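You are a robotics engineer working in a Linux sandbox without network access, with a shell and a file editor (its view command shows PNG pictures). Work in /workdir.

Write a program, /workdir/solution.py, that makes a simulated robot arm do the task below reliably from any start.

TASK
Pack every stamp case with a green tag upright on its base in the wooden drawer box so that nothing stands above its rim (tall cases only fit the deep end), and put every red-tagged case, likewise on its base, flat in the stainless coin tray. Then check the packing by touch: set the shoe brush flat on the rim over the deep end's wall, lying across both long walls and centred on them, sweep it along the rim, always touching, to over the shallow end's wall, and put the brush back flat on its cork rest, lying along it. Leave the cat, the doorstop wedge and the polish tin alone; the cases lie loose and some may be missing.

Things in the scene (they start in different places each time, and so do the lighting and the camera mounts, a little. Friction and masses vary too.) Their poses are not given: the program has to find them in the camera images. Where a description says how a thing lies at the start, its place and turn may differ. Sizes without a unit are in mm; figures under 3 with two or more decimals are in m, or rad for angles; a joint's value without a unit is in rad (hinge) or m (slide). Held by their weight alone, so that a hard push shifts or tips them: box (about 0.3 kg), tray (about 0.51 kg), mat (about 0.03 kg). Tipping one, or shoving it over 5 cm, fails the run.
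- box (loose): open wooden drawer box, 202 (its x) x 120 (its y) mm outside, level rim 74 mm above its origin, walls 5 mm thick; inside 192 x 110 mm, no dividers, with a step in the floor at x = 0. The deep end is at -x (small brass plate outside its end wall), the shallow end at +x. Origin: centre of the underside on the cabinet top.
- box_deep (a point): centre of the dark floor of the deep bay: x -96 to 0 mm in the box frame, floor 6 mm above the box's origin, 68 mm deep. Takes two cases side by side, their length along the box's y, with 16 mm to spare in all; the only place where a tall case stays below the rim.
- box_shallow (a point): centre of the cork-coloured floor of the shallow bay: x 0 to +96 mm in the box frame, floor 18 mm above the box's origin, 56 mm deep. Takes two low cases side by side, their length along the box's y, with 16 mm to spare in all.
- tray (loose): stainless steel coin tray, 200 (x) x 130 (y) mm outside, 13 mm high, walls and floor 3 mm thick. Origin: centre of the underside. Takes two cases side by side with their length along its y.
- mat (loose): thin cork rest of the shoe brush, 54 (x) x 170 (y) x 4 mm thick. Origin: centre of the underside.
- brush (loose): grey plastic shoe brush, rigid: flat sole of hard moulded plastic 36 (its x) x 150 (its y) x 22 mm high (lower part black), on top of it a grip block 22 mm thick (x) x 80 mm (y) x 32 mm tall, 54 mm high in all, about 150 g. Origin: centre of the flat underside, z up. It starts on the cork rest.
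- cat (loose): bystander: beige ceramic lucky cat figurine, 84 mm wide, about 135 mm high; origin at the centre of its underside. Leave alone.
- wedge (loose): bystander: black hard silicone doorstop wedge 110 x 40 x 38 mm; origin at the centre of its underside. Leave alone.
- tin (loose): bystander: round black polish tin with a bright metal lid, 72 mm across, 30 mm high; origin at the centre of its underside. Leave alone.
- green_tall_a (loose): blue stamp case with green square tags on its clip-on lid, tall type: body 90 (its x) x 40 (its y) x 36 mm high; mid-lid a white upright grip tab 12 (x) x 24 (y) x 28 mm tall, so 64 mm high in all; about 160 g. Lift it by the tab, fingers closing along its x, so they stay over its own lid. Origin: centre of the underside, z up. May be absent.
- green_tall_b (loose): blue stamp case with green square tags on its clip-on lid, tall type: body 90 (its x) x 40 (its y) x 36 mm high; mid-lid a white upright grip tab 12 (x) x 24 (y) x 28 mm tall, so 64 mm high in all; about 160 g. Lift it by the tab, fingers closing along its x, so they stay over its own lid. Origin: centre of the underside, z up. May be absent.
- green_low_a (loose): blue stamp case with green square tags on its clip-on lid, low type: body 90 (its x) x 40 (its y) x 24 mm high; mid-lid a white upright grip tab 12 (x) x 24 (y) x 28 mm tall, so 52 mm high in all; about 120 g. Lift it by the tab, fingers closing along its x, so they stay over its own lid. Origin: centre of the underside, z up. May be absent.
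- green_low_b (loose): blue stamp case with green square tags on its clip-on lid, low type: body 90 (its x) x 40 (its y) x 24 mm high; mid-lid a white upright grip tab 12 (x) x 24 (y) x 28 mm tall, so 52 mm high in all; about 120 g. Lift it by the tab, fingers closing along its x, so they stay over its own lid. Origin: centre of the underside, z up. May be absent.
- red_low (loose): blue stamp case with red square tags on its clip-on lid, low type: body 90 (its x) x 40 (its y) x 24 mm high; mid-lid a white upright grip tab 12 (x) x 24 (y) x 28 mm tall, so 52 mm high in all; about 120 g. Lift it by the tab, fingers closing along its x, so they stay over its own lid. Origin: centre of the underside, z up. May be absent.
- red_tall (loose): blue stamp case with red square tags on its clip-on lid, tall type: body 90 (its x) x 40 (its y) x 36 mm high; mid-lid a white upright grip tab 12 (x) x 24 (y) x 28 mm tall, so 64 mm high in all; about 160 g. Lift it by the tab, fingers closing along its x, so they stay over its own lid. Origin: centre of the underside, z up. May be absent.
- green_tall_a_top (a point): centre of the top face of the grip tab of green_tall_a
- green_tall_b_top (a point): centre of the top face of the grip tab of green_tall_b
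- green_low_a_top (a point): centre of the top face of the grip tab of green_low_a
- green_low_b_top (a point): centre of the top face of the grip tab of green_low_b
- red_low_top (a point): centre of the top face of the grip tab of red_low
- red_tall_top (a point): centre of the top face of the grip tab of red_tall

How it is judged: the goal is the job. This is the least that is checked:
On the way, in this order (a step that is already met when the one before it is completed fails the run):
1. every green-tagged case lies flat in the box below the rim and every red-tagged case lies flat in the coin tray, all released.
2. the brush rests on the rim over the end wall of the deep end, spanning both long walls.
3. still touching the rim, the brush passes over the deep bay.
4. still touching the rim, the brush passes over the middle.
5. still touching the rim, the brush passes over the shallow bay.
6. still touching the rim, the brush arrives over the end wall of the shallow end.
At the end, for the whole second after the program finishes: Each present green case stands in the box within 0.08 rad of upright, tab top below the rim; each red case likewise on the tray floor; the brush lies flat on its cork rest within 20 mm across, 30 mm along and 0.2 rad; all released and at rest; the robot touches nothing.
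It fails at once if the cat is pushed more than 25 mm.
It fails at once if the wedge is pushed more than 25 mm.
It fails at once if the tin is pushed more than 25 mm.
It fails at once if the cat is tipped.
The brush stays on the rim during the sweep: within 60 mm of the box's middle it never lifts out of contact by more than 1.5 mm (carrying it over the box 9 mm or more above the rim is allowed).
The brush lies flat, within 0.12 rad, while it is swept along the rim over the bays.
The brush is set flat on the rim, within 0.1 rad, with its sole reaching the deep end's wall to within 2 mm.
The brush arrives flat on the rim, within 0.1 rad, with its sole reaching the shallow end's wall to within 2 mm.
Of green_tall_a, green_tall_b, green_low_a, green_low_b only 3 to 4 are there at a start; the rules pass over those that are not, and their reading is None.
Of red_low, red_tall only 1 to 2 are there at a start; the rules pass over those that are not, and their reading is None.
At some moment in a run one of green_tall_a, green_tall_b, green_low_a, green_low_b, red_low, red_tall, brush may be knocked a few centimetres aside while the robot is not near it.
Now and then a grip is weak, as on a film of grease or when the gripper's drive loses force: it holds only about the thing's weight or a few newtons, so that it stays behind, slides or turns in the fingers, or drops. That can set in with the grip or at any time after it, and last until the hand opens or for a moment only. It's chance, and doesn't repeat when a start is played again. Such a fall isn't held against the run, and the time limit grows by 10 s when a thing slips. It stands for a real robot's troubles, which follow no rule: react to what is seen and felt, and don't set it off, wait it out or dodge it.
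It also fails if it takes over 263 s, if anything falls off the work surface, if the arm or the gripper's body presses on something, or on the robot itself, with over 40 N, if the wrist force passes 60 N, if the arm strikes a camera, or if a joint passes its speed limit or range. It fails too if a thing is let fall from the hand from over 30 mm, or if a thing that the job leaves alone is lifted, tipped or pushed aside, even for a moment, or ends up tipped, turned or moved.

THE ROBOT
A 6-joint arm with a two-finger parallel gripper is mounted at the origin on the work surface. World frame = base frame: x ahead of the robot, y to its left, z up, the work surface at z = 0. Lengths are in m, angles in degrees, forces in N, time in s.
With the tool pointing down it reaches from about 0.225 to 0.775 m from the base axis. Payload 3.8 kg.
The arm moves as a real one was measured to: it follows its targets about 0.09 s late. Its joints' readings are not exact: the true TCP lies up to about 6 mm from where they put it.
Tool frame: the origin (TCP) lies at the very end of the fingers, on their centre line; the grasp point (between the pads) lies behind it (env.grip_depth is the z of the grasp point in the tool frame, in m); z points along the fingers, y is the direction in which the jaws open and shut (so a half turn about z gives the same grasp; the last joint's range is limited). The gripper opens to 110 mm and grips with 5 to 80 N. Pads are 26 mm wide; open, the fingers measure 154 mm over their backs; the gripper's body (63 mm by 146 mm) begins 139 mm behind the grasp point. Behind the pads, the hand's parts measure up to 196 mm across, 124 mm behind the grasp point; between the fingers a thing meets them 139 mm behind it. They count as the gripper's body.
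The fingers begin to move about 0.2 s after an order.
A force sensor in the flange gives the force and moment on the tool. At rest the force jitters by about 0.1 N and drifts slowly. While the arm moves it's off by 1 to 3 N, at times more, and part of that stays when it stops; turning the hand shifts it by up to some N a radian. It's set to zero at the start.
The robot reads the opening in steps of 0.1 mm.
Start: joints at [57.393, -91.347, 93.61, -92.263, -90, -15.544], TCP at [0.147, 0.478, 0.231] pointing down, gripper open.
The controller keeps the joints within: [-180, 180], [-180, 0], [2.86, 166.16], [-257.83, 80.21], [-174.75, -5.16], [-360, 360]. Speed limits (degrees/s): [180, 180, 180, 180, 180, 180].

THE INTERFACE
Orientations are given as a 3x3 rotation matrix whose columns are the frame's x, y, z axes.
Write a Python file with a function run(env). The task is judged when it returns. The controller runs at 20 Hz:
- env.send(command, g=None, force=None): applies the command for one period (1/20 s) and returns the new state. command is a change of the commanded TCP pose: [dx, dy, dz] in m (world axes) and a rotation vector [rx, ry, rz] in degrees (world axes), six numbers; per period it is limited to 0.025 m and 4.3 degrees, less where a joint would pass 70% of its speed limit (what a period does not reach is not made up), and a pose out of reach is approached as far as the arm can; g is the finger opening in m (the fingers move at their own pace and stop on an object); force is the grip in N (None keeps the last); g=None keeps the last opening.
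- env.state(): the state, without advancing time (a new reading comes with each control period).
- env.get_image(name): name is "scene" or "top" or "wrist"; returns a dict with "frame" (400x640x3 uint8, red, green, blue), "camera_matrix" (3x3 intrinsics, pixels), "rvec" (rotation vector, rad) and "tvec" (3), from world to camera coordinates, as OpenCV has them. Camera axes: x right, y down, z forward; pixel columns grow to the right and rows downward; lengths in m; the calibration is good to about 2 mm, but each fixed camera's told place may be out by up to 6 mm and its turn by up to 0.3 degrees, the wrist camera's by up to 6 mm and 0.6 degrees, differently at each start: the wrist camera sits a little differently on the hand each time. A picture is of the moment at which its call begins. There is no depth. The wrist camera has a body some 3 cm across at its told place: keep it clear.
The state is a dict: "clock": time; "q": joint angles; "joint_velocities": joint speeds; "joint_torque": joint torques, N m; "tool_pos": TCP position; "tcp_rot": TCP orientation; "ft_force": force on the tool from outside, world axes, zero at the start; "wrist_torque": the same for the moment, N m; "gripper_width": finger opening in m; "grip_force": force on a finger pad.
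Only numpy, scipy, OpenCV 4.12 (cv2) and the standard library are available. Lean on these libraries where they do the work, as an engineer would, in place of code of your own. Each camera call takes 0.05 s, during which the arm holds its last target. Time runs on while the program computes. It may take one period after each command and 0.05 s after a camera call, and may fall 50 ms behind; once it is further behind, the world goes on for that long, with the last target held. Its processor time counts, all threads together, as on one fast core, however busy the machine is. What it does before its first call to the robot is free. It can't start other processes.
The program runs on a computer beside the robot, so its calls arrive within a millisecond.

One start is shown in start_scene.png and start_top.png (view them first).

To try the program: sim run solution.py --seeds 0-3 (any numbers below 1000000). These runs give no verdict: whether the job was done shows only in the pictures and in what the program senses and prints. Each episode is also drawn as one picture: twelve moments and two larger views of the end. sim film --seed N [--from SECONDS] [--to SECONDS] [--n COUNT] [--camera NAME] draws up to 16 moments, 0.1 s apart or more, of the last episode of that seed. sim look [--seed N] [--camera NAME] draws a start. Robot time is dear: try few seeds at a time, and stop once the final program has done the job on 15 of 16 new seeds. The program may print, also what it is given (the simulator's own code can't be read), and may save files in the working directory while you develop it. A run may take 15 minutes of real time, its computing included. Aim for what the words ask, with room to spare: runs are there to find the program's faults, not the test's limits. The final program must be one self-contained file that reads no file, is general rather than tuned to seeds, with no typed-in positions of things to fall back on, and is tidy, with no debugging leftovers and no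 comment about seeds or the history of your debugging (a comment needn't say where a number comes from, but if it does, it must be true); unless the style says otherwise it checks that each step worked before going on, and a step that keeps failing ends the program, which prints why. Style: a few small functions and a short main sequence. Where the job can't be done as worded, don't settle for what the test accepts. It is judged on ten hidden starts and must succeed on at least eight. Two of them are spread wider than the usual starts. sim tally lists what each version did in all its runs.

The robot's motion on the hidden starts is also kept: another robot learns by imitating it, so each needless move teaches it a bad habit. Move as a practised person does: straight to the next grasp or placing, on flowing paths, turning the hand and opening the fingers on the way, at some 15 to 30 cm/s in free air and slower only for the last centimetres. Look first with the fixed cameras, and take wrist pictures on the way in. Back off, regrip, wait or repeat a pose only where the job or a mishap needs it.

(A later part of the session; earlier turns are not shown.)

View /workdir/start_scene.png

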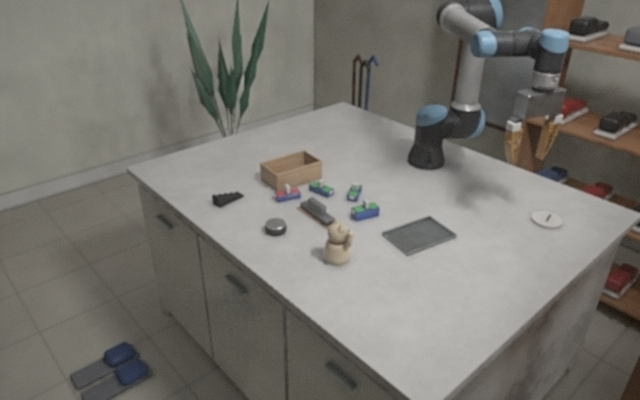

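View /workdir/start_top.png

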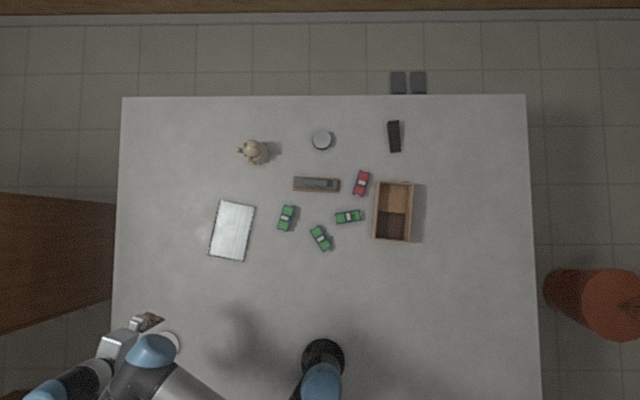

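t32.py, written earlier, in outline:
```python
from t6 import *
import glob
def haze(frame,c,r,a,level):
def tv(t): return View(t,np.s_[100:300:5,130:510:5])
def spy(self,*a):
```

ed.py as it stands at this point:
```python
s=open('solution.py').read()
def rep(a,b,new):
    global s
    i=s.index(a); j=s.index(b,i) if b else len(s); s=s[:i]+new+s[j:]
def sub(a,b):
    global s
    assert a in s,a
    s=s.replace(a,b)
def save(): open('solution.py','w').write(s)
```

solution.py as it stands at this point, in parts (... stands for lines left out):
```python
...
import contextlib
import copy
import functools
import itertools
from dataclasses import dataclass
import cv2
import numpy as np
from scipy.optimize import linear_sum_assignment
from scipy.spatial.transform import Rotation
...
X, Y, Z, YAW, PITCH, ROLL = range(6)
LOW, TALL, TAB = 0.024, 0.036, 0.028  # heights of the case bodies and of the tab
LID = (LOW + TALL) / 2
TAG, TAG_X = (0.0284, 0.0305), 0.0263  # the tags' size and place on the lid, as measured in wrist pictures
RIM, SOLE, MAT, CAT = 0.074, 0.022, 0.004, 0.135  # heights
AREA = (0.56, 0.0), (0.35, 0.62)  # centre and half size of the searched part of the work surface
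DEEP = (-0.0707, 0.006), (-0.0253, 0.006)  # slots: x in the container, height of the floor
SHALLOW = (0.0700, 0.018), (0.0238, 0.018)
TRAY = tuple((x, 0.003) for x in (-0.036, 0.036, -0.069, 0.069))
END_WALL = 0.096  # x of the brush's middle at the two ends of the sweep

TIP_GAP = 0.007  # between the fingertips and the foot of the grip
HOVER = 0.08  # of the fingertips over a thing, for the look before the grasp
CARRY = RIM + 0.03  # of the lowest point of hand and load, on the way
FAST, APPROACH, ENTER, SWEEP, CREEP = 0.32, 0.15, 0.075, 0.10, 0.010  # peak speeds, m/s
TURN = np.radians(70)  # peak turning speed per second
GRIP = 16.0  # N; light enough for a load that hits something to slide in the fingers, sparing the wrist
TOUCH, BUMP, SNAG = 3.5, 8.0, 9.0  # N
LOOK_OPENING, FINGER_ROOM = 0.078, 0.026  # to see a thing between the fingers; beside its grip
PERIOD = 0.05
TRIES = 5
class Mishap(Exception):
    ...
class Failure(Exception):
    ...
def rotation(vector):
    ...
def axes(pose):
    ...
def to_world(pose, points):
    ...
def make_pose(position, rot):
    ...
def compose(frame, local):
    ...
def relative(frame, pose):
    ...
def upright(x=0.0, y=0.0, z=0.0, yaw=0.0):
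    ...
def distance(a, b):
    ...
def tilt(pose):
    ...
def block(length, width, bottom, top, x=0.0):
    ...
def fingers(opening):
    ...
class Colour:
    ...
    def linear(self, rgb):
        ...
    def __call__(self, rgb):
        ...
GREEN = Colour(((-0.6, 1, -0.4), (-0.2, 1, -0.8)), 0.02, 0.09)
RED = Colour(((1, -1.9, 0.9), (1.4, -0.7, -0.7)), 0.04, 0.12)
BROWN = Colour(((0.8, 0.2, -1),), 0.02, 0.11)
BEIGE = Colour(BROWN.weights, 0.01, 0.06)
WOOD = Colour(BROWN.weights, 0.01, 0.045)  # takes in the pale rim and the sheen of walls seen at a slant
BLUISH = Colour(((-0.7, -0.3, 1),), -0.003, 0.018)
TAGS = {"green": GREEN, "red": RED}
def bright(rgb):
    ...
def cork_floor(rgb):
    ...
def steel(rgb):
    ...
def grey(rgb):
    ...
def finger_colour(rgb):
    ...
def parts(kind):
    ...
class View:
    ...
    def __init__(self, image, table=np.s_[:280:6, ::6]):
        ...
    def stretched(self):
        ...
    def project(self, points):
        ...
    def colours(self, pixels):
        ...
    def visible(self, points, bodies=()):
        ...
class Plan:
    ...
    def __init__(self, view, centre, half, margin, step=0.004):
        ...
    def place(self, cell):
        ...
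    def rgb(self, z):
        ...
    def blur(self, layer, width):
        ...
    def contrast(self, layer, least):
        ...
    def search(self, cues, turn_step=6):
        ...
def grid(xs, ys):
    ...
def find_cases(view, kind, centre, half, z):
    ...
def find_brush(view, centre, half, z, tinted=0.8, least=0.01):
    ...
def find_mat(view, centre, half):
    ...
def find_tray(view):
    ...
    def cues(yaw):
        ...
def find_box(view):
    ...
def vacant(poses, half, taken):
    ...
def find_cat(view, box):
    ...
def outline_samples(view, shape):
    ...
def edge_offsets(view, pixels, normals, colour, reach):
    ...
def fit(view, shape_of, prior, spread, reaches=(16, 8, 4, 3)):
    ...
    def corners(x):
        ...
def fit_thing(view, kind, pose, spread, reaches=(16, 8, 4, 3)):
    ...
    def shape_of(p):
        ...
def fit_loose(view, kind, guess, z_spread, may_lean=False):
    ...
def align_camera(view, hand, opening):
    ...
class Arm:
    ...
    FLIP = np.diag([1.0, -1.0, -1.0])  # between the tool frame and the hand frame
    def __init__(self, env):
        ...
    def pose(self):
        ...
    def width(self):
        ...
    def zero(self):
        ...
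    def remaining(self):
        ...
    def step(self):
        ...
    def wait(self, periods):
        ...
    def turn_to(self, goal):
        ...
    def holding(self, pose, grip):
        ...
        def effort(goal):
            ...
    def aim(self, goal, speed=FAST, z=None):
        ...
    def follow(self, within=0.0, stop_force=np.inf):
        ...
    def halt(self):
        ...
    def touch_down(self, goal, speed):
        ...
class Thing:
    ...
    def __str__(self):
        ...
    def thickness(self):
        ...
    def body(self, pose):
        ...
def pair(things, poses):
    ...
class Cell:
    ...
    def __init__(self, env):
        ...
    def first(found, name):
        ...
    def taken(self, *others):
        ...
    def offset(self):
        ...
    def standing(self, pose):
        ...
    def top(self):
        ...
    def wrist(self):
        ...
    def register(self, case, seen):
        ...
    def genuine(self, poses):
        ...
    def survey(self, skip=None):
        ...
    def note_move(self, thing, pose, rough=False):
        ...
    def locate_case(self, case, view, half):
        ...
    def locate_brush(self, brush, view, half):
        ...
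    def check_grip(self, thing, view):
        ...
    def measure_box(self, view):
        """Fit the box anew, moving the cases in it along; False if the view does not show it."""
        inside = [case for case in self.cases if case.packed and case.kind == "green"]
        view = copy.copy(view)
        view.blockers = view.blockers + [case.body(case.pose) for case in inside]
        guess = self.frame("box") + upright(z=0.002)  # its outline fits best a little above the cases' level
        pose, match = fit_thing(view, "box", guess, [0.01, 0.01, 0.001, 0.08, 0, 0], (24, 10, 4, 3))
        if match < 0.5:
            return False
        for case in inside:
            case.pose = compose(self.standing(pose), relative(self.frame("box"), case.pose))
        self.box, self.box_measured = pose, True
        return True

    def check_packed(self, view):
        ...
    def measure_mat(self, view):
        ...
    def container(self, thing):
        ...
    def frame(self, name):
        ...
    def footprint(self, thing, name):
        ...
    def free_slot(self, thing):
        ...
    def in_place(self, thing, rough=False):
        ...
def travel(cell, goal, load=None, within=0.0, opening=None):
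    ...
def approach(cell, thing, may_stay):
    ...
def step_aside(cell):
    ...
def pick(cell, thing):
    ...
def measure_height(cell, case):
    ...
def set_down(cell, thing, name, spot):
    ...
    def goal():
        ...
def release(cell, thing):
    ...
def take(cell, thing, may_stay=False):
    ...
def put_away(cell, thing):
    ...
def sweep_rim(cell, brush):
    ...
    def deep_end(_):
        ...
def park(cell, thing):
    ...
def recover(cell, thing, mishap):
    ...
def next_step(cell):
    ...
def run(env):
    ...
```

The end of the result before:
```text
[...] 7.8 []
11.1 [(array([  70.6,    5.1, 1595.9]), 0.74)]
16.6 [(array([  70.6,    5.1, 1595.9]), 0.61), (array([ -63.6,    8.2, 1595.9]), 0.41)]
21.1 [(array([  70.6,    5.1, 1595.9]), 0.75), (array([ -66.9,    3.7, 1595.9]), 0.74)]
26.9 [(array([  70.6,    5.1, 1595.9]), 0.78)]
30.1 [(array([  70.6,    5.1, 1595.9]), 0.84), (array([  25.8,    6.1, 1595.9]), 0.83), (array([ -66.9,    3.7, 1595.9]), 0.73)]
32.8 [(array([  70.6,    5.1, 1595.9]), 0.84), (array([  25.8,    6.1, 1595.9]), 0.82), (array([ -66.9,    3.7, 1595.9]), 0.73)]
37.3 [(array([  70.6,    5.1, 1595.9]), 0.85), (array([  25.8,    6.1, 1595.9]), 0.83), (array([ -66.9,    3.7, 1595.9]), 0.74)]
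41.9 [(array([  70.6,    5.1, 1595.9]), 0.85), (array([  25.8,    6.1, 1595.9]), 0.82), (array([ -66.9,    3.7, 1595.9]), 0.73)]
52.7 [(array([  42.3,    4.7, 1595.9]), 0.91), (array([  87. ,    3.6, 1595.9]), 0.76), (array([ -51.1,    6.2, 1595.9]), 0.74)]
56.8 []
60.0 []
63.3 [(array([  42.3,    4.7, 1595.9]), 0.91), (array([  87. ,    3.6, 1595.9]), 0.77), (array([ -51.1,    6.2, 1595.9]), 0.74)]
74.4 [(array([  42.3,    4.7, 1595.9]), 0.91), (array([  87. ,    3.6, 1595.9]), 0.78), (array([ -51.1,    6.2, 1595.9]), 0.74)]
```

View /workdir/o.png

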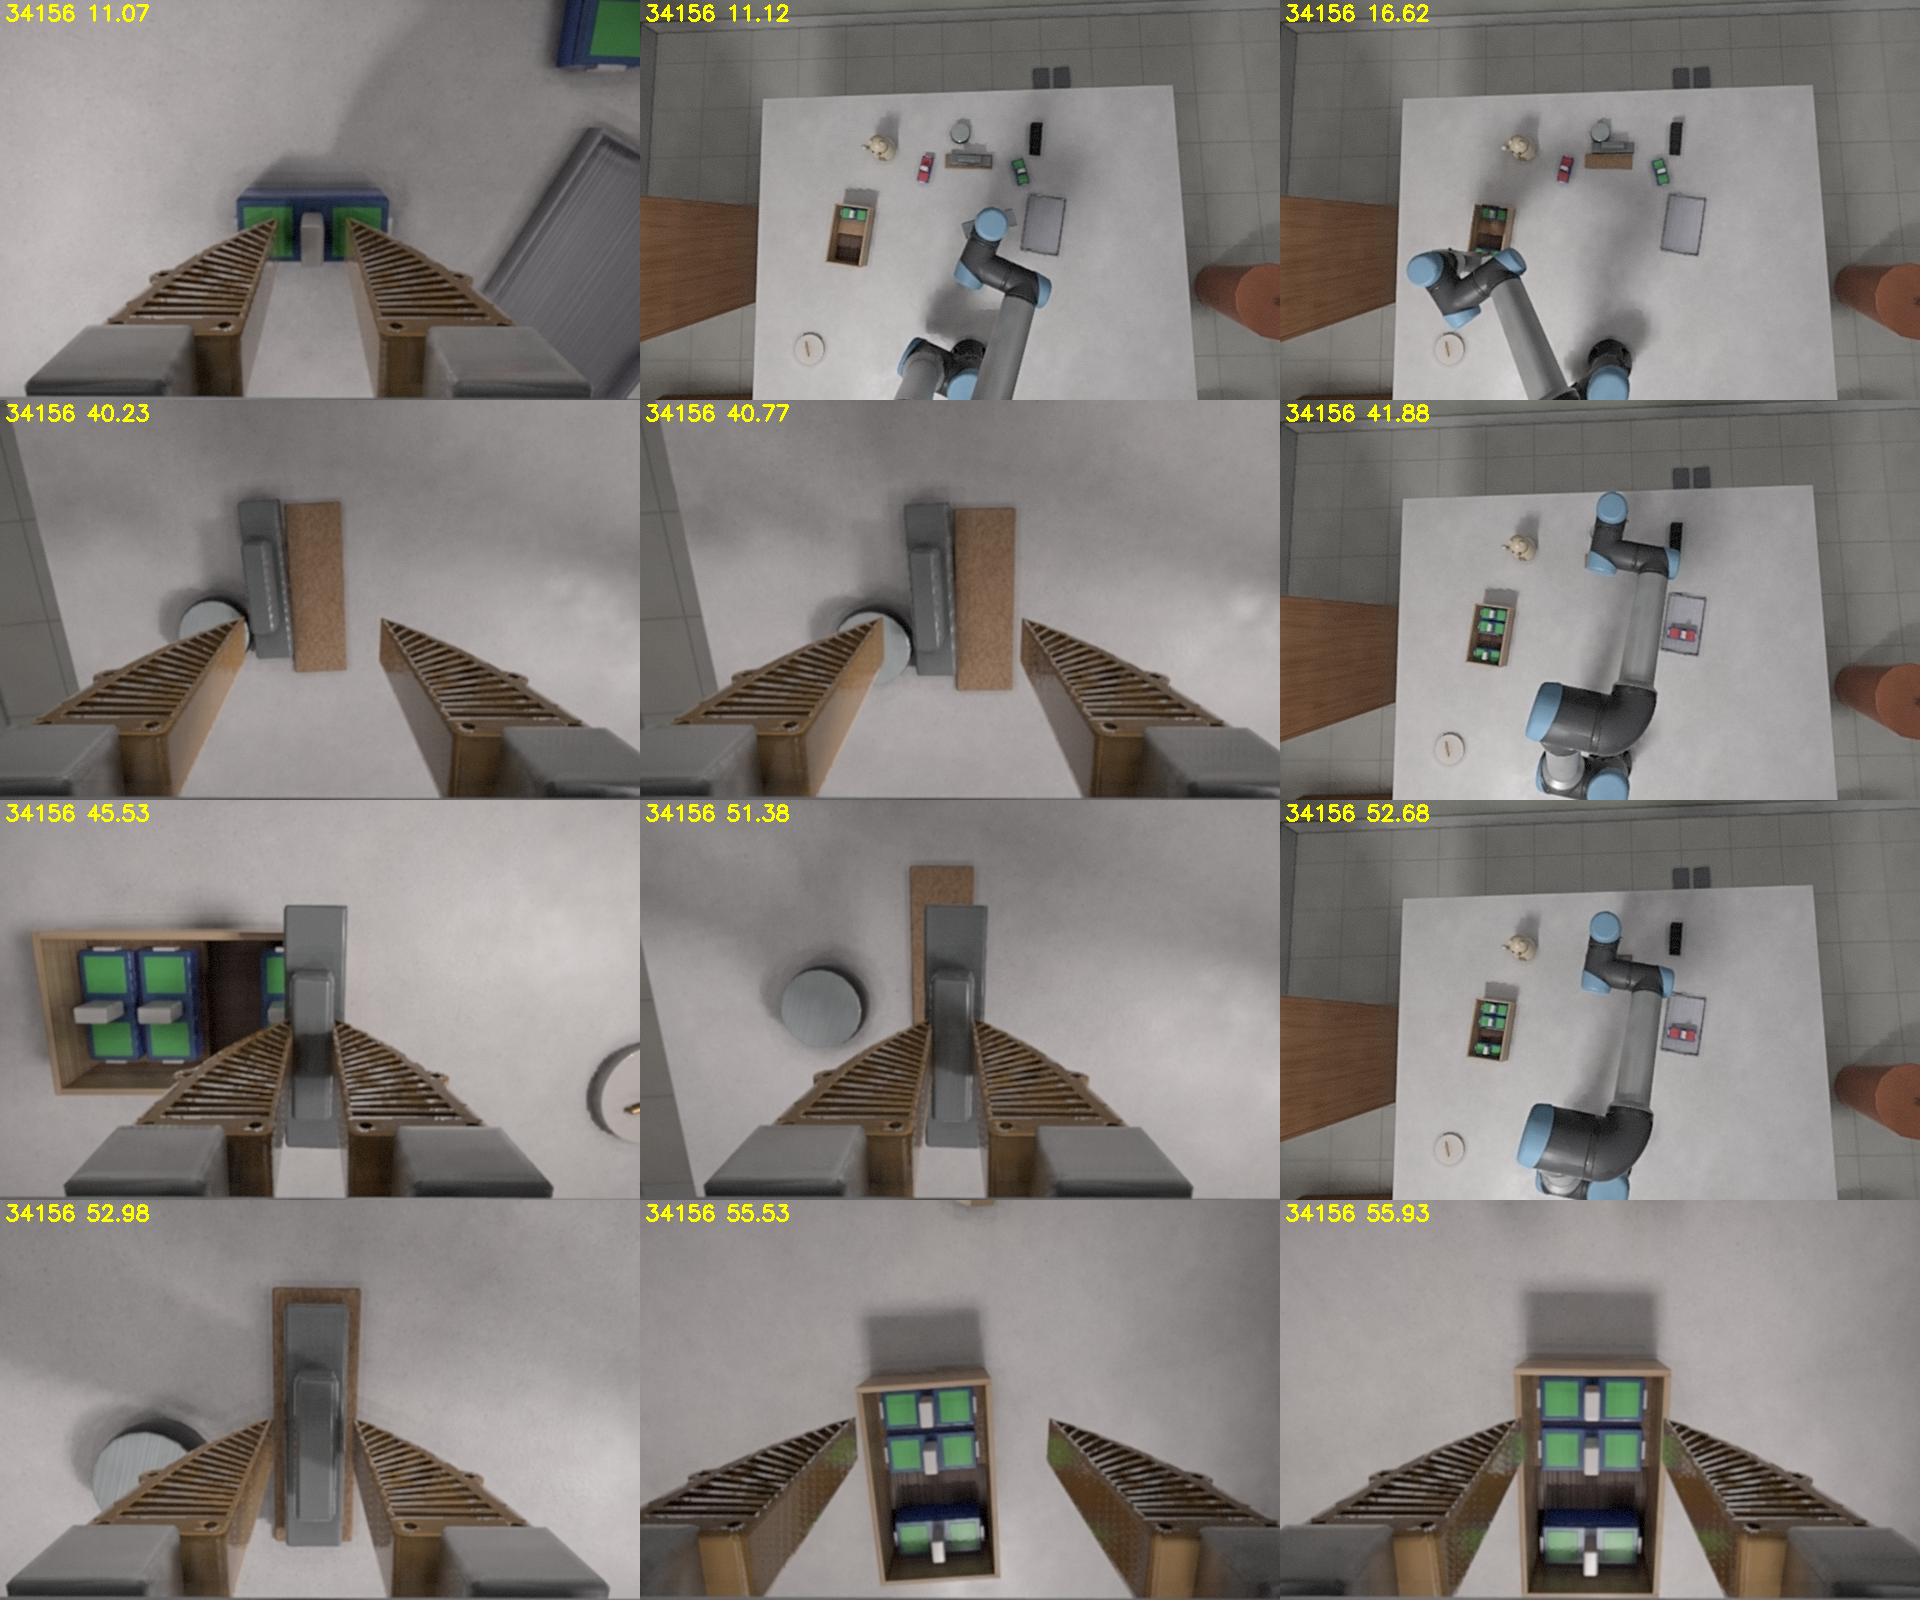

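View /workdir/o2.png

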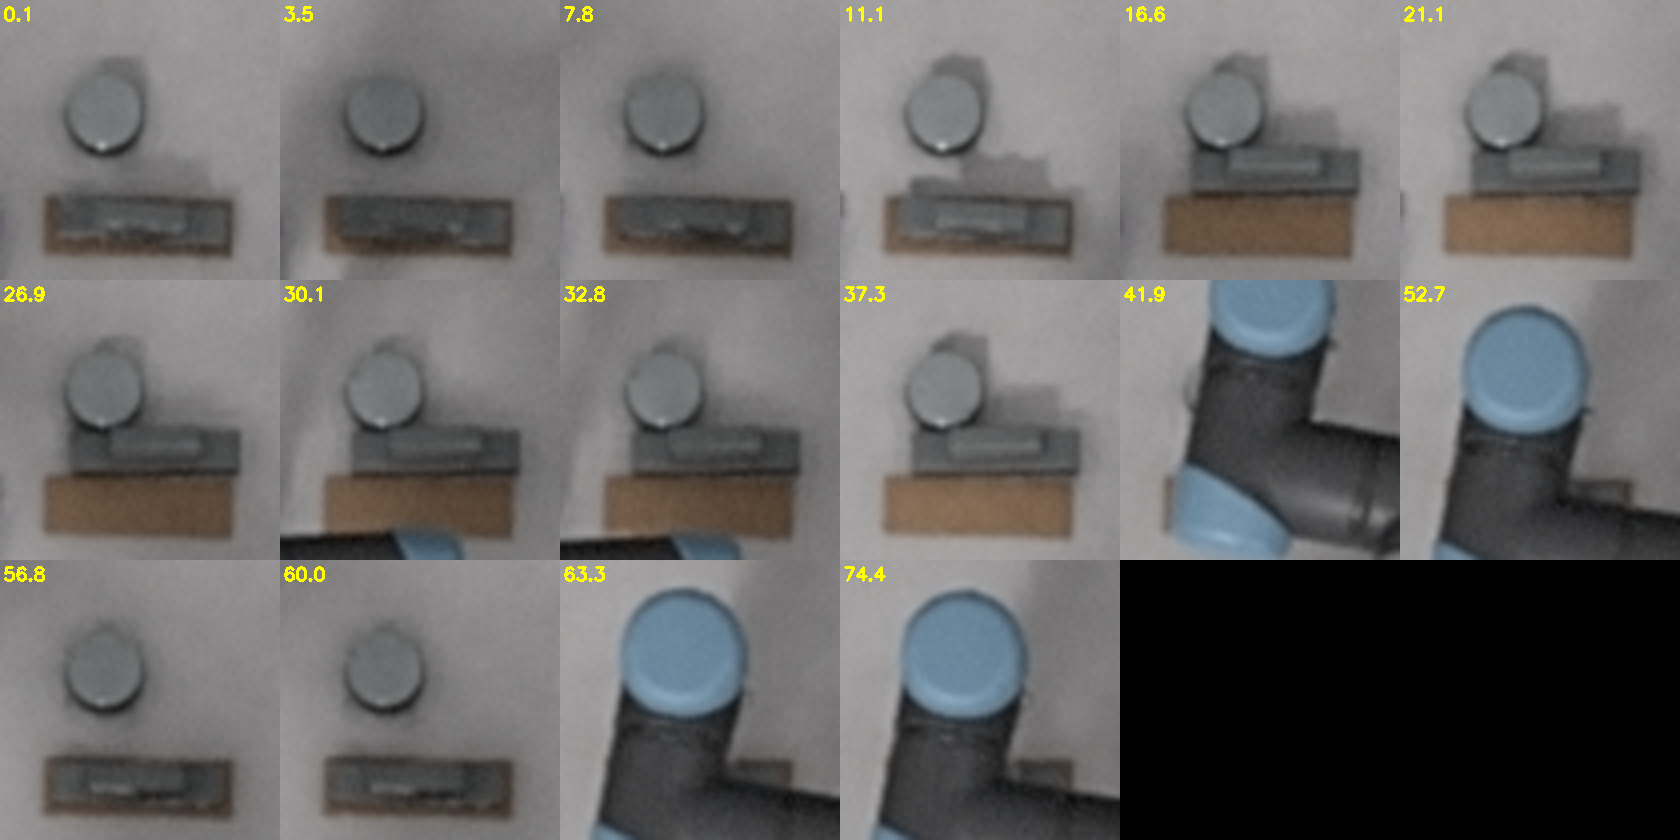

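```bash
cd /workdir; cat > t45.py <<'E'
from t32 import *
import glob
for f in sorted(glob.glob('d/r*.pkl')):
    P,L=pickle.load(open(f,'rb')); S_=[l[0] for l in L]; t=np.array([s['clock'] for s in S_]); p=np.array([s['tool_pos'] for s in S_]); F=np.array([s['ft_force'] for s in S_]); w=np.array([s['gripper_width'] for s in S_])
    on=(abs(p[:,2]-.1025)<.0045)&(w>.018)&(w<.026); runs=np.split(np.nonzero(on)[0],np.nonzero(np.diff(np.nonzero(on)[0])>1)[0]+1)
    for r in [r for r in runs if len(r)>50]:
        d=p[r[-1],:2]-p[r[0],:2]; d/=np.linalg.norm(d); i=r[0]; z=np.median(F[i-14:i-6],0); after=np.median(F[r[-1]+4:r[-1]+10],0)-z
        s=(p[r,:2]-p[i,:2])@d; k=r[[np.argmax(s>x) for x in(.001,.02,.05,.08,.11,.14,.17,.188)]]
        T=[q for q in P if q.get('name')=='top']; a=[q for q in T if q['s']['clock']<t[i]]; b=[q for q in T if q['s']['clock']>t[r[-1]]]; sh=None
        if a and b:
            box=find_box(tv(T[0]))[0]; R=[fit_thing(tv(q),'box',box,[.01,.01,0,.1,0,0],(8,4,3)) for q in(a[-1],b[0])]; sh=round(float((R[1][0]-R[0][0])[:2]@d*1e3),1)
        print(f[3:-4],'shift',sh,'Fz',F[k,2]-z[2],'drag',-(F[k,:2]-z[:2])@d,'dz',(p[k,2]-p[k[0],2])*1e3,'after',after[2].round(1))
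E
python3 t45.py
```

```text
12883 shift 1.3 Fz [4.2 4.7 5.1 5.6 6.4 6.6 7.7 7. ] drag [1.5 1.8 2.  1.6 2.3 1.7 2.9 1.8] dz [0.  0.1 0.1 0.2 0.3 0.4 0.7 0.8] after -0.3
16327 shift 0.6 Fz [3.5 4.1 5.  5.2 6.9 6.5 7.3 6.1] drag [1.3 2.1 1.8 1.6 1.9 1.3 2.3 2.2] dz [0.  0.  0.1 0.2 0.3 0.4 0.7 0.8] after -0.1
16712 shift -1.1 Fz [4.6 4.4 5.2 5.3 4.9 4.4 6.1 6.3] drag [1.2 2.5 1.1 2.1 1.3 2.  1.6 2.5] dz [ 0.  -0.1 -0.2 -0.2 -0.1 -0.1 -0.1 -0. ] after 0.3
18371 shift -1.1 Fz [4.  3.8 4.9 5.3 7.3 7.5 7.5 7.3] drag [1.3 1.9 1.9 2.3 2.7 2.7 2.9 2.5] dz [ 0.  -0.   0.1  0.2  0.3  0.4  0.6  0.8] after -0.2
18624 shift -0.3 Fz [3.2 3.9 4.8 7.  7.  6.8 6.7 5.8] drag [1.4 1.8 1.6 2.8 2.1 1.7 2.1 2.6] dz [0.  0.  0.1 0.2 0.3 0.5 0.7 0.9] after -0.7
19282 shift 1.8 Fz [4.8 3.7 5.7 6.9 8.4 7.7 8.3 8.1] drag [1.8 2.1 2.5 2.2 2.4 2.9 1.7 2.3] dz [ 0.  -0.   0.1  0.3  0.5  0.6  0.8  1. ] after -0.3
21884 shift -0.1 Fz [2.5 4.2 4.9 5.6 6.7 7.6 8.4 7.2] drag [-0.   1.4  0.8  0.8  2.1  2.1  1.9  1.8] dz [ 0.  -0.   0.   0.1  0.2  0.3  0.6  0.7] after 0.5
25710 shift 0.2 Fz [4.4 4.1 5.6 6.2 7.3 5.9 7.  6.9] drag [2.  1.6 2.3 2.7 2.5 2.4 2.9 2.4] dz [0.  0.  0.1 0.2 0.3 0.5 0.6 0.8] after -0.2
29577 shift 0.1 Fz [4.4 4.4 6.2 6.1 7.1 6.7 7.1 7.2] drag [1.8 1.7 2.5 3.  2.1 2.3 2.8 2.3] dz [ 0.  -0.   0.1  0.2  0.4  0.6  0.8  1. ] after -0.6
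31583 shift -0.1 Fz [3.7 3.6 4.  5.6 7.5 6.8 6.8 5.6] drag [1.7 1.9 1.8 2.5 3.4 2.8 3.  2.5] dz [ 0.  -0.   0.1  0.2  0.3  0.4  0.6  0.8] after -0.4
31586 shift 0.0 Fz [4.7 4.5 5.9 7.6 6.9 7.3 7.4 7.3] drag [0.7 2.3 1.8 3.  1.8 2.5 1.8 1.5] dz [0.  0.  0.1 0.2 0.4 0.6 0.7 0.9] after -0.6
33137 shift 0.4 Fz [4.7 4.  5.1 6.1 6.9 8.1 8.3 7.4] drag [1.3 3.  1.8 2.6 2.3 2.6 2.6 2.1] dz [ 0.  -0.   0.1  0.2  0.3  0.5  0.7  0.8] after -0.2
33401 shift -1.6 Fz [-0.1  3.3  2.5  1.9  2.4  4.3  4.6  5.2] drag [0.3 1.3 2.  2.  1.6 2.  2.  1.7] dz [ 0.  -0.3 -0.3 -0.4 -0.4 -0.4 -0.3 -0.3] after -0.1
34156 shift 17.5 Fz [4.9 4.4 4.8 5.7 6.  7.5 7.9 6.8] drag [1.7 2.  1.6 1.9 2.  2.2 2.1 2.7] dz [0.  0.  0.  0.1 0.2 0.3 0.5 0.6] after 0.0
34156 shift 0.3 Fz [4.1 4.8 4.1 5.2 6.7 6.3 7.  6.7] drag [1.5 2.5 1.9 1.8 2.3 2.6 2.1 2.2] dz [0.  0.  0.1 0.1 0.3 0.4 0.6 0.7] after -1.0
35361 shift -0.6 Fz [3.1 4.  4.4 5.5 5.8 7.8 7.4 6.6] drag [0.4 1.6 0.8 1.  1.6 1.9 1.7 1.9] dz [ 0.  -0.   0.1  0.2  0.3  0.4  0.7  0.8] after 0.6
50385 shift -0.7 Fz [2.2 3.9 4.6 4.9 4.7 4.5 5.6 5.6] drag [0.5 2.  1.8 2.4 1.2 2.  2.2 1.5] dz [ 0.  -0.   0.   0.   0.1  0.1  0.2  0.2] after 0.1
51505 shift -0.3 Fz [3.  2.7 4.  5.  6.4 5.5 7.5 6.8] drag [0.9 1.9 1.6 1.2 1.8 1.3 2.5 1.9] dz [ 0.  -0.   0.1  0.2  0.3  0.4  0.6  0.8] after -0.1
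56968 shift -0.2 Fz [1.8 3.4 3.9 5.  5.5 6.7 7.6 6.5] drag [0.4 1.4 1.7 1.3 2.2 2.4 2.5 2.1] dz [ 0.  -0.   0.   0.1  0.2  0.3  0.4  0.5] after 0.2
68079 shift -1.2 Fz [4.4 4.4 5.  6.6 6.7 7.4 7.  7.3] drag [1.5 1.9 1.3 2.4 2.2 2.5 2.3 2.1] dz [0.  0.  0.1 0.2 0.3 0.4 0.7 0.8] after -0.1
69249 shift 0.6 Fz [4.5 4.5 5.4 7.6 7.2 7.6 7.2 7. ] drag [2.3 1.7 2.5 3.2 2.6 2.8 3.6 2.7] dz [ 0.  -0.   0.1  0.2  0.4  0.5  0.8  0.9] after 0.3
74059 shift 0.7 Fz [4.5 5.3 5.6 6.9 6.7 6.4 7.5 6.8] drag [2.3 2.2 2.2 3.1 2.2 1.7 2.2 2.4] dz [0.  0.  0.1 0.2 0.4 0.6 0.8 1. ] after -0.4
```

```bash
cd /workdir; cat > t46.py <<'E'
from t32 import *
P,L=pickle.load(open('d/r34156.pkl','rb')); S_=[l[0] for l in L]; t=np.array([s['clock'] for s in S_]); p=np.array([s['tool_pos'] for s in S_]); F=np.array([s['ft_force'] for s in S_])
for t0,t1 in((46.4,49.6),(67.8,71.0)):
    r=np.nonzero((t>t0)&(t<t1))[0]; d=p[r[-1],:2]-p[r[0],:2]; d/=np.linalg.norm(d); z=np.median(F[r[0]-16:r[0]-8],0); k=r[-22:]
    print('x   ',((p[k,:2]-p[r[0],:2])@d*1e3-96).round()); print('drag',-(F[k,:2]-z[:2])@d); print('Fz  ',F[k,2]-z[2])
E
python3 t46.py; grep -n "def sweep_rim" -A28 solution.py
```

```text
x    [46. 51. 55. 59. 63. 66. 70. 73. 76. 79. 82. 84. 86. 88. 90. 92. 93. 94. 95. 96. 96. 96.]
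drag [2.1 1.9 2.  1.8 1.9 1.3 1.7 1.4 2.  5.  2.5 2.8 2.2 2.6 2.1 2.2 2.6 2.9 3.  2.6 2.5 1. ]
Fz   [ 7.4  6.7  6.9  6.3  6.4  6.5  7.2  7.4  7.8  9.2  7.3  7.4  7.5  7.3  7.   6.9  6.7  6.8  7.2  7.1  4.8 -2.6]
x    [46. 51. 55. 59. 63. 66. 70. 73. 76. 79. 82. 84. 86. 88. 90. 92. 93. 94. 95. 96. 96. 96.]
drag [2.5 2.7 3.  2.1 2.3 2.2 2.5 2.7 2.  2.4 2.5 2.1 2.7 2.2 2.6 2.5 2.1 1.8 2.2 2.1 1.8 0.4]
Fz   [ 7.1  7.5  7.6  7.2  8.2  9.   8.1  7.9  7.7  7.5  7.6  7.9  7.5  7.4  7.5  7.1  7.4  7.3  7.3  7.2  4.9 -1.6]
953:def sweep_rim(cell, brush):
954-    """Slide the brush from the deep end to the shallow end, pressing lightly and feeling for anything proud."""
955-    def deep_end(_):
956-        if not all(case.packed for case in cell.cases):
957-            raise Mishap("a case has to be packed again first")
958-        return upright(-END_WALL, 0, RIM + SOLE)
959-
960-    arm = cell.arm
961-    take(cell, brush)
962-    zero = set_down(cell, brush, "box", deep_end)
963-    start, drag = arm.goal.copy(), arm.state["ft_force"][:2]
964-    arm.aim(arm.holding(compose(cell.box, upright(END_WALL)), brush.grip), SWEEP, z=start[Z])
965-    arm.goal[Z] -= 0.0003
966-    while arm.strokes:
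967-        press = arm.forces[-1] - zero
968-        arm.goal[Z] += np.clip(2e-5 * (press - np.clip(press, 4.0, 6.5)), -0.0002, 0.0005)
969-        arm.step()
970-        if arm.goal[Z] > start[Z] + 0.005 or np.linalg.norm(arm.state["ft_force"][:2] - drag) > SNAG:
971-            arm.halt()
972-            arm.aim(start, SWEEP)
973-            arm.follow()
974-            for case in cell.cases:
975-                if case.kind == "green":
976-                    case.packed, case.astray = False, True
977-            raise Mishap("it met something standing above the rim")
978-    cell.swept = True
979-
980-
981-def park(cell, thing):
```

```bash
cd /workdir; python3 - <<'E'
from ed import *
sub('''two ends of the sweep
''','''two ends of the sweep
LEAD = 0.025  # rad; the sole's leading edge rises by this on the way, so as not to catch on the far wall
''')
sub('''    arm.aim(arm.holding(compose(cell.box, upright(END_WALL)), brush.grip), SWEEP, z=start[Z])
''','''    shallow_end = compose(cell.box, np.array([END_WALL, 0, 0, 0, -LEAD, 0]))
    arm.aim(arm.holding(shallow_end, brush.grip), SWEEP, z=start[Z] + 0.018 * LEAD)
''')
sub('np.clip(2e-5 * (press - np.clip(press, 4.0, 6.5)), -0.0002, 0.0005)','np.clip(3e-5 * (press - np.clip(press, 3.5, 5.5)), -0.0002, 0.0005)')
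sub('''above the rim")
    cell.swept = True
''','''above the rim")
    arm.aim(arm.goal + upright(z=CARRY - RIM))
    arm.follow(0.006)
    view = cell.wrist()
    view.blockers.append(brush.body(compose(view.hand, brush.grip)))
    if cell.measure_box(view) and relative(cell.box, shallow_end)[X] < END_WALL - 0.008:
        raise Mishap("the box slid along with it")
    cell.swept = True
''')
save()
E
cat >> hook.py <<'E'
_mb=Cell.measure_box
def _mb2(self,v):
    b=self.box.copy(); r=_mb(self,v)
    if self.brush.grip is not None: print(_t(),'  boxfit',r,_f(relative(b,self.box)[:4]))
    return r
Cell.measure_box=_mb2
E
mkdir -p dold; mv d/r*.pkl dold/; cat solution.py hook.py > dev.py; sim run dev.py --seeds 412,402,414 > out.txt; grep -E "^seed.*ran|boxfit|moved|At |Done|Stop|peaks" out.txt | cut -c1-150; python3 t45.py
```

```text
seed 412: ran (52.32 s, 0.92 s of it while the program computed)
  peaks (forces smoothed over 0.04 s; joint_speed as a share of its limit): {'wrist_N': 11.08, 'joint_speed': 0.53}
    42.3   boxfit True [2.1, 1.8, 0.5, -0.5]
    42.9   boxfit True [0.9, 0.7, -0.9, -2.0]
    47.2   boxfit True [-2.0, 0.1, -0.6, 7.4]
    Done: 4 cases packed, the rim swept and the brush put back.
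seed 402: ran (55.3 s, 0.35 s of it while the program computed)
  peaks (forces smoothed over 0.04 s; joint_speed as a share of its limit): {'wrist_N': 8.63, 'joint_speed': 0.52}
    45.0   boxfit True [1.1, -0.6, 0.2, -2.9]
    45.5   boxfit True [-0.3, -0.3, 0.5, 0.1]
    The green case has moved by 4 mm.
    50.0   boxfit True [-0.2, 0.3, -1.2, 0.9]
    Done: 5 cases packed, the rim swept and the brush put back.
seed 414: ran (48.57 s, 0.47 s of it while the program computed)
  peaks (forces smoothed over 0.04 s; joint_speed as a share of its limit): {'wrist_N': 10.61, 'joint_speed': 0.53}
    37.4   boxfit True [-0.8, -3.9, 0.9, -33.8]
    The green case has moved by 10 mm.
    38.0   boxfit True [0.6, 0.3, -0.6, -1.0]
    42.5   boxfit True [-0.5, -0.8, -0.2, 1.8]
    Done: 4 cases packed, the rim swept and the brush put back.
23666 shift -0.4 Fz [2.6 3.4 2.9 4.3 5.  5.9 5.9 5.1] drag [0.2 0.9 0.9 1.  1.9 1.  1.9 1.2] dz [ 0.  -0.   0.1  0.3  0.5  0.6  0.9  1.1] after -0.3
34156 shift 0.3 Fz [3.5 3.  2.7 4.1 3.1 3.8 4.6 4.4] drag [1.9 1.5 1.4 2.  2.  2.1 1.7 1.5] dz [ 0.   0.  -0.   0.   0.1  0.2  0.3  0.4] after -1.1
44515 shift 6.0 Fz [2.3 2.6 3.3 4.5 5.3 6.  5.9 4.7] drag [0.9 1.5 2.6 1.8 1.8 2.  2.2 2.6] dz [ 0.  -0.   0.   0.1  0.3  0.4  0.7  0.8] after -0.9
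```

```bash
cd /workdir; cat > t47.py <<'E'
from t32 import *
import glob
for f in sorted(glob.glob('d/r*.pkl')):
    P=pickle.load(open(f,'rb'))[0]; b=find_box(tv([p for p in P if p['name']=='top'][-1]))[0]
    v=[v for v in views(P) if .018<v.w<.026 and distance(v.hand,b)<.13][-1]
    v.blockers.append(to_world(compose(v.hand,upright(0,0,-.007,np.pi/2)),block(.036,.15,-.022,0)))
    fit_=lambda g:fit_thing(v,'box',upright(g[0],g[1],.002,g[3]),[.01,.01,.001,.08,0,0],(24,10,4,3))
    p,m=fit_(b); out=[]
    for s in(0,.01,.018,.025): g=compose(p,upright(-s)); q,m=fit_(g); out.append((round(s*1e3),round(relative(g,q)[0]*1e3),round(float(m),2)))
    print(f,out)
E
python3 t47.py; awk 'length>125' solution.py; python3 - <<'E'
import ast,re
s=open('solution.py').read(); t=ast.parse(s)
names=[n.name for n in ast.walk(t) if isinstance(n,(ast.FunctionDef,ast.ClassDef))]+[x.id for n in t.body if isinstance(n,ast.Assign) for x in ast.walk(n.targets[0]) if isinstance(x,ast.Name)]
print('unused',[n for n in names if len(re.findall(r'\b'+n+r'\b',s))<2 and not n.startswith('__')]); print(re.findall(r'(?i)seed|debug|open\(|pickle',s), 'blank runs',s.count('\n\n\n\n'))
E
sed -n 1,42p solution.py; sed -n 103,160p solution.py; sed -n 245,345p solution.py
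```

```text
d/r23666.pkl [(0, 0, 0.76), (10, 10, 0.76), (18, 12, 0.49), (25, -11, 0.33)]
d/r34156.pkl [(0, 0, 0.76), (10, 10, 0.76), (18, 8, 0.47), (25, -10, 0.39)]
d/r44515.pkl [(0, 0, 0.76), (10, 10, 0.76), (18, 14, 0.48), (25, -10, 0.36)]
unused ['run']
[] blank runs 0
"""Pack the stamp cases, sweep the box's rim with the shoe brush and put the brush back.

The top camera finds everything to about a centimetre. The wrist camera, aligned on the fingers
in its own picture, then fits the known shapes on the way in. Setting down and sweeping go by touch.
"""
import contextlib
import copy
import functools
import itertools
from dataclasses import dataclass

import cv2
import numpy as np
from scipy.optimize import linear_sum_assignment
from scipy.spatial.transform import Rotation

cv2.setNumThreads(1)

# A pose is [x, y, z, yaw, pitch, roll] in m and rad; zero pitch and roll mean upright.
# Cases and the brush have their origin at the foot of their grip, the rest at their underside.
X, Y, Z, YAW, PITCH, ROLL = range(6)
LOW, TALL, TAB = 0.024, 0.036, 0.028  # heights of the case bodies and of the tab
LID = (LOW + TALL) / 2
TAG, TAG_X = (0.0284, 0.0305), 0.0263  # the tags' size and place on the lid, as measured in wrist pictures
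RIM, SOLE, MAT, CAT = 0.074, 0.022, 0.004, 0.135  # heights
AREA = (0.56, 0.0), (0.35, 0.62)  # centre and half size of the searched part of the work surface
DEEP = (-0.0707, 0.006), (-0.0253, 0.006)  # slots: x in the container, height of the floor
SHALLOW = (0.0700, 0.018), (0.0238, 0.018)
TRAY = tuple((x, 0.003) for x in (-0.036, 0.036, -0.069, 0.069))
END_WALL = 0.096  # x of the brush's middle at the two ends of the sweep
LEAD = 0.025  # rad; the sole's leading edge rises by this on the way, so as not to catch on the far wall

TIP_GAP = 0.007  # between the fingertips and the foot of the grip
HOVER = 0.08  # of the fingertips over a thing, for the look before the grasp
CARRY = RIM + 0.03  # of the lowest point of hand and load, on the way
FAST, APPROACH, ENTER, SWEEP, CREEP = 0.32, 0.15, 0.075, 0.10, 0.010  # peak speeds, m/s
TURN = np.radians(70)  # peak turning speed per second
GRIP = 16.0  # N; light enough for a load that hits something to slide in the fingers, sparing the wrist
TOUCH, BUMP, SNAG = 3.5, 8.0, 9.0  # N
LOOK_OPENING, FINGER_ROOM = 0.078, 0.026  # to see a thing between the fingers; beside its grip
PERIOD = 0.05
TRIES = 5

# ---------------------------------------------------------------- colours, with the work surface at (1, 1, 1)

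@dataclass(frozen=True)
class Colour:
    """A colour told by differences of channels, which shadows on the grey surface do not have."""
    weights: tuple  # for each difference; the smallest counts
    start: float
    full: float

    def linear(self, rgb):
        return functools.reduce(np.minimum, (rgb @ np.float32(weights) for weights in self.weights))

    def __call__(self, rgb):
        share = self.linear(rgb) / (rgb @ np.float32([1, 1, 1]) + 0.15)
        return np.clip((share - self.start) / (self.full - self.start), 0, 1)


# Glare and haze on a lens may wash out over half of a colour, so little of it has to be enough.
GREEN = Colour(((-0.6, 1, -0.4), (-0.2, 1, -0.8)), 0.02, 0.09)
RED = Colour(((1, -1.9, 0.9), (1.4, -0.7, -0.7)), 0.04, 0.12)
BROWN = Colour(((0.8, 0.2, -1),), 0.02, 0.11)
BEIGE = Colour(BROWN.weights, 0.01, 0.06)
WOOD = Colour(BROWN.weights, 0.01, 0.045)  # takes in the pale rim and the sheen of walls seen at a slant
BLUISH = Colour(((-0.7, -0.3, 1),), -0.003, 0.018)
TAGS = {"green": GREEN, "red": RED}


def bright(rgb):
    return np.clip(np.minimum(rgb[..., 0], rgb[..., 1]), 0, 1)


def cork_floor(rgb):
    return np.clip(BROWN.linear(rgb) / 0.3, 0.2, 1.2)


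def steel(rgb):
    """The tray's walls are darker than the work surface, whatever its floor mirrors."""
    return 4 * (1 - rgb[..., 1])


def grey(rgb):
    """The brush's plastic: darker and a little bluer than the work surface."""
    return 0.65 * (1 - BROWN(rgb)) * np.clip((1.2 - rgb[..., 1]) / 0.6, 0, 1) + 0.35 * BLUISH(rgb)


def finger_colour(rgb):
    return 1 - rgb[..., 2] + BROWN.linear(rgb)


def parts(kind):
    """A thing's convex parts, each with the colour inside its outline (None: it only hides others)."""
    if kind in TAGS:
        return [(block(*TAG, 0, 0, x), TAGS[kind]) for x in (-TAG_X, TAG_X)] + [(block(0.012, 0.024, 0, TAB), None)]
    if kind == "brush":
        return [(block(0.036, 0.15, -0.008, 0), grey), (block(0.022, 0.08, 0, 0.032), None)]
    if kind == "box":
        step = np.array([(0, -0.035, 0.018), (0, 0.035, 0.018)])
        best = scores.max(axis=0)
        rows, columns = np.nonzero((best == cv2.dilate(best, np.ones((7, 7)))) & (best > 0.002))
        found = [(best[j, i], upright(*(self.origin + self.step * np.array([i, j])), 0, yaws[scores[:, j, i].argmax()]))
                 for j, i in zip(rows, columns)]
        return sorted(found, key=lambda candidate: -candidate[0])


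def grid(xs, ys):
    return np.array(list(itertools.product(xs, ys)), float)


def find_cases(view, kind, centre, half, z):
    """Poses of the cases of one colour with their lids near height z: two tags with a white tab on blue between."""
    plan, noise = Plan(view, centre, half, 0.04), 0.04 if kind == "red" else 0.02
    rgb = plan.rgb(z)
    tag = plan.contrast(plan.blur(np.maximum(TAGS[kind].linear(rgb) - noise, 0), 0.006), 3 * noise)
    tab = plan.blur(0.3 + 0.7 * bright(plan.rgb(z + 0.025)), 0.003)
    lid = plan.blur(0.5 + 0.5 * BLUISH(rgb), 0.002)
    cues = [(tag, grid([-TAG_X], [0])), (tag, grid([TAG_X], [0])), (1 - tag, grid([0], [0])),
            (tab, grid([0], [-0.005, 0.005])), (lid, grid([-0.01, 0.01], [-0.016, 0.016]))]
    choices = [(0.0, [], [])]  # sets of cases that share no tag: score, poses, tags
    for score, pose in plan.search(cues, 7.5)[:8]:
        tags = [*to_world(pose, [(-TAG_X, 0, 0), (TAG_X, 0, 0)])]
        choices += [(total + score, poses + [pose + upright(z=z)], taken + tags) for total, poses, taken in choices
                    if score > 0.22 and all(distance(a, b) > 0.022 for a in tags for b in taken)]
    return max(choices, key=lambda choice: choice[0])[1]


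def find_brush(view, centre, half, z, tinted=0.8, least=0.01):
    """The likeliest poses of the brush: a grey bar with edges all round. In most light its tint tells it from shadows."""
    plan = Plan(view, centre, half, 0.085, 0.003)
    rgb = plan.rgb(z)
    dark, tint = plan.blur(grey(rgb), 0.001), plan.blur(BLUISH(rgb), 0.002)
    edge = np.clip(0.2 + cv2.morphologyEx(grey(rgb), cv2.MORPH_GRADIENT, np.ones((3, 3))) / 0.25, 0, 1)
    around = np.r_[grid([-0.024, 0.024], [-0.06, 0, 0.06]), grid([0], [-0.08, 0.08])]
    cues = [(1 - tinted * tint, around), (1 - 0.7 * dark, around), (edge, grid([-0.008, 0.008], [-0.075, 0.075]))]
    cues += [(dark, grid([-0.013, 0.013], [y])) for y in (-0.069, -0.025, 0.025, 0.069)]
    for side in (-1, 1):
        cues += [(1 - tinted * (1 - tint), grid([-0.007, 0.007], [0.03 * side, 0.066 * side])),
                 (edge, grid([0.018 * side], [-0.065, -0.03, 0, 0.03, 0.065]))]
    return [pose + upright(z=z) for score, pose in plan.search(cues, 5)[:2] if score > least]


def find_mat(view, centre, half):
    """The likeliest poses of the cork rest, by the border that shows even with the brush on it."""
    plan = Plan(view, centre, half, 0.11, 0.005)
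    rgb = plan.rgb(MAT)
    cork = plan.contrast(plan.blur(BEIGE(rgb) * (1 - RED(rgb)) * (1 - GREEN(rgb)), 0.003), 0.25)
    shade = cv2.morphologyEx(rgb[..., 1], cv2.MORPH_BLACKHAT, np.ones((19, 19)))
    dark = plan.blur(np.minimum(1.5 * plan.contrast(shade, 0.2), 1), 0.002)
    cues = [(cork, np.r_[grid([-0.022, 0.022], [-0.07, -0.025, 0.025, 0.07]), grid([0], [-0.08, 0.08])])]
    cues += [(dark, grid([-0.017, 0.017], ys)) for ys in ([-0.075, -0.05], [0], [0.05, 0.075])]
    cues += [(np.clip(1 - cork - 0.5 * dark, 0, 1), grid([x], [-0.06, 0, 0.06])) for x in (-0.04, 0.04)]
    cues += [(1 - 0.5 * dark, grid([0], [-0.097, 0.097]))]
    return [pose for score, pose in plan.search(cues) if score > 0.02]


def find_tray(view):
    """The likeliest poses of the tray: a rectangle of straight edges, however faint, around a plain floor."""
    plan = Plan(view, *AREA, 0.125, 0.005)
    dy, dx = np.gradient(plan.blur(np.log(plan.rgb(0.01)[..., 1] + 0.05), 0.003))
    straight, diagonal, strength = (plan.blur(a, 0.004) for a in (dx * dx - dy * dy, 2 * dx * dy, dx * dx + dy * dy))
    scale = strength + 0.008 ** 2
    plain = 1 - 0.5 * strength / (strength + 0.03 ** 2)

    def cues(yaw):
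        facing = (straight * float(np.cos(2 * yaw)) + diagonal * float(np.sin(2 * yaw))) / scale
        ends, sides = np.maximum(facing, 0), np.maximum(-facing, 0)
        return [*((sides, grid(np.linspace(-0.085, 0.085, 6), [y])) for y in (-0.064, 0.064)),
                *((ends, grid([x], np.linspace(-0.05, 0.05, 4))) for x in (-0.099, 0.099)),
                (plain, grid([-0.06, 0, 0.06], [-0.03, 0.03]))]

    return [pose for score, pose in plan.search(cues, 5) if score > 0.05]


def find_box(view):
    """The wooden patch of the box's size, with the cork-coloured floor at its +x."""
    plan = Plan(view, *AREA, 0.15, 0.006)
    wood = plan.blur(np.minimum(2 * WOOD(plan.rgb(RIM / 2)), 1), 0.008)
    cues = [(wood, grid([x], [-0.05, 0, 0.05])) for x in (-0.09, 0, 0.09)]
    cues += [(1 - 0.7 * wood, np.r_[grid([-0.12, 0.12], [-0.04, 0.04]), grid([-0.08, 0, 0.08], [-0.08, 0.08])])]
    for pose in [pose for score, pose in plan.search(cues)[:1] if score > 0.1]:
        floors = to_world(pose, [block(0.04, 0.04, 0.012, 0.012, x) for x in (-0.05, 0.05)])
        back, front = BROWN.linear(view.colours(view.project(floors))).mean(axis=1)
        pose[YAW] += np.pi * (back > front)
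        return [fit_thing(view, "box", pose, [0.01, 0.01, 0, 0.1, 0, 0], (8, 4, 3))[0]]
    return []


def vacant(poses, half, taken):
    """The poses of a flat thing of this half size at which it would not lie under other things."""
    return [pose for pose in poses if np.all(np.any(np.abs((taken - pose[:3]) @ axes(pose))[:, :2] > half, axis=1))]


def find_cat(view, box):
    """The largest beige patch outside the box."""
    plan = Plan(view, *AREA, 0.0)
    rgb = plan.rgb(0.07)
    beige = np.float32(np.minimum(1.5 * WOOD(rgb), 1) * (1 - RED(rgb)) * (1 - GREEN(rgb)) * bright(1.5 * rgb))
    outline = (to_world(box, block(0.24, 0.19, 0, 0))[:, :2] - plan.place((0, 0))) / plan.step
    cv2.fillConvexPoly(beige, cv2.convexHull(np.int32(outline)), 0)
```

```bash
cd /workdir; python3 - <<'E'
from ed import *
rep('''        guess = self.frame("box") + upright(z=0.002)''','''        if match < 0.5:
            return False
        for case in inside''','''        pose, match = None, 0.0
        for slide in (0, 0.016, 0.032, -0.016):
            guess = compose(self.frame("box"), upright(slide, 0, 0.002))  # it fits best a little above the cases' level
            found, share = fit_thing(view, "box", guess, [0.01, 0.01, 0.001, 0.08, 0, 0], (24, 10, 4, 3))
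            if share > match:
                pose, match = found, share
            if match > 0.68:
                break
''')
sub('''    if cell.measure_box(view) and relative(cell.box, shallow_end)[X] < END_WALL - 0.008:
        raise Mishap("the box slid along with it")''','''    if not cell.measure_box(view) or relative(cell.box, shallow_end)[X] < END_WALL - 0.008:
        raise Mishap("the box is not where it was before the sweep")''')
save()
E
cat > t48.py <<'E'
from t32 import *
import glob
class C(Cell):
    def __init__(s,b): s.cases=[]; s.levels=[0.]; s.box=b
for f in sorted(glob.glob('d/r*.pkl')):
    P=pickle.load(open(f,'rb'))[0]; b=find_box(tv([p for p in P if p['name']=='top'][-1]))[0]
    v=[v for v in views(P) if .018<v.w<.026 and distance(v.hand,b)<.13][-1]
    v.blockers.append(to_world(compose(v.hand,upright(0,0,-.007,np.pi/2)),block(.036,.15,-.022,0)))
    c=C(b); c.measure_box(v); p=c.box; out=[]
    for s in(0,.01,.018,.025,.035): g=compose(p,upright(-s)); c=C(g); out.append((round(s*1e3),c.measure_box(v),round(relative(g,c.box)[0]*1e3)))
    print(f,out)
rng=np.random.default_rng(0); E=[]
for k,v,p in pickle.load(open('boxT.pkl','rb')):
    c=C(p+rng.normal(size=6)*[.005,.005,0,.03,0,0]); E.append((c.measure_box(v),distance(c.box,p)*1e3))
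E=np.array(E); print('found',E[:,0].sum(),'of',len(E),'>3mm',(E[:,1]>3).sum())
E
python3 t48.py; awk 'length>125' solution.py; md5sum solution.py; sim run solution.py --seeds 500-507 | grep -vE "printed|drawn" | sed 's/(forces.*limit)//'
```

```text
d/r23666.pkl [(0, True, 0), (10, True, 10), (18, True, 18), (25, True, 25), (35, True, 35)]
d/r34156.pkl [(0, True, 0), (10, True, 10), (18, True, 18), (25, True, 25), (35, True, 35)]
d/r44515.pkl [(0, True, 0), (10, True, 10), (18, True, 18), (25, True, 25), (35, True, 35)]
found 175.0 of 175 >3mm 1
ba441c589ee6a97a80cb55d62c51b9e4  solution.py
seed 500: ran (52.62 s, 0.47 s of it while the program computed)
  peaks : {'wrist_N': 7.66, 'joint_speed': 0.5}
    Done: 5 cases packed, the rim swept and the brush put back.
seed 501: ran (59.82 s, 0.42 s of it while the program computed)
  peaks : {'wrist_N': 7.04, 'joint_speed': 0.49}
    The red case has moved by 46 mm.
    Done: 6 cases packed, the rim swept and the brush put back.
seed 502: ran (66.13 s, 0.38 s of it while the program computed)
  peaks : {'wrist_N': 10.7, 'joint_speed': 0.44}
    The green case has moved by 5 mm.
    Done: 6 cases packed, the rim swept and the brush put back.
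seed 503: ran (78.68 s, 0.43 s of it while the program computed)
  peaks : {'wrist_N': 21.6, 'joint_speed': 0.46}
    The red case has moved by 47 mm.
    Done: 6 cases packed, the rim swept and the brush put back.
seed 504: ran (43.71 s, 0.16 s of it while the program computed)
  peaks : {'wrist_N': 9.66, 'joint_speed': 0.51}
    Done: 4 cases packed, the rim swept and the brush put back.
seed 505: ran (57.93 s, 0.68 s of it while the program computed)
  peaks : {'wrist_N': 11.85, 'joint_speed': 0.44}
    At 43.2 s, brush: it slipped out of the fingers.
    Done: 5 cases packed, the rim swept and the brush put back.
seed 506: ran (62.08 s, 0.23 s of it while the program computed)
  peaks : {'wrist_N': 9.44, 'joint_speed': 0.53}
    Done: 6 cases packed, the rim swept and the brush put back.
seed 507: ran (68.05 s, 0.2 s of it while the program computed)
  peaks : {'wrist_N': 8.92, 'joint_speed': 0.55}
    At 10.1 s, green case: it slipped out of the fingers.
    The green case has moved by 31 mm.
    At 20.5 s, green case: there is no free place for it.
    Done: 5 cases packed, the rim swept and the brush put back.
8 run
```

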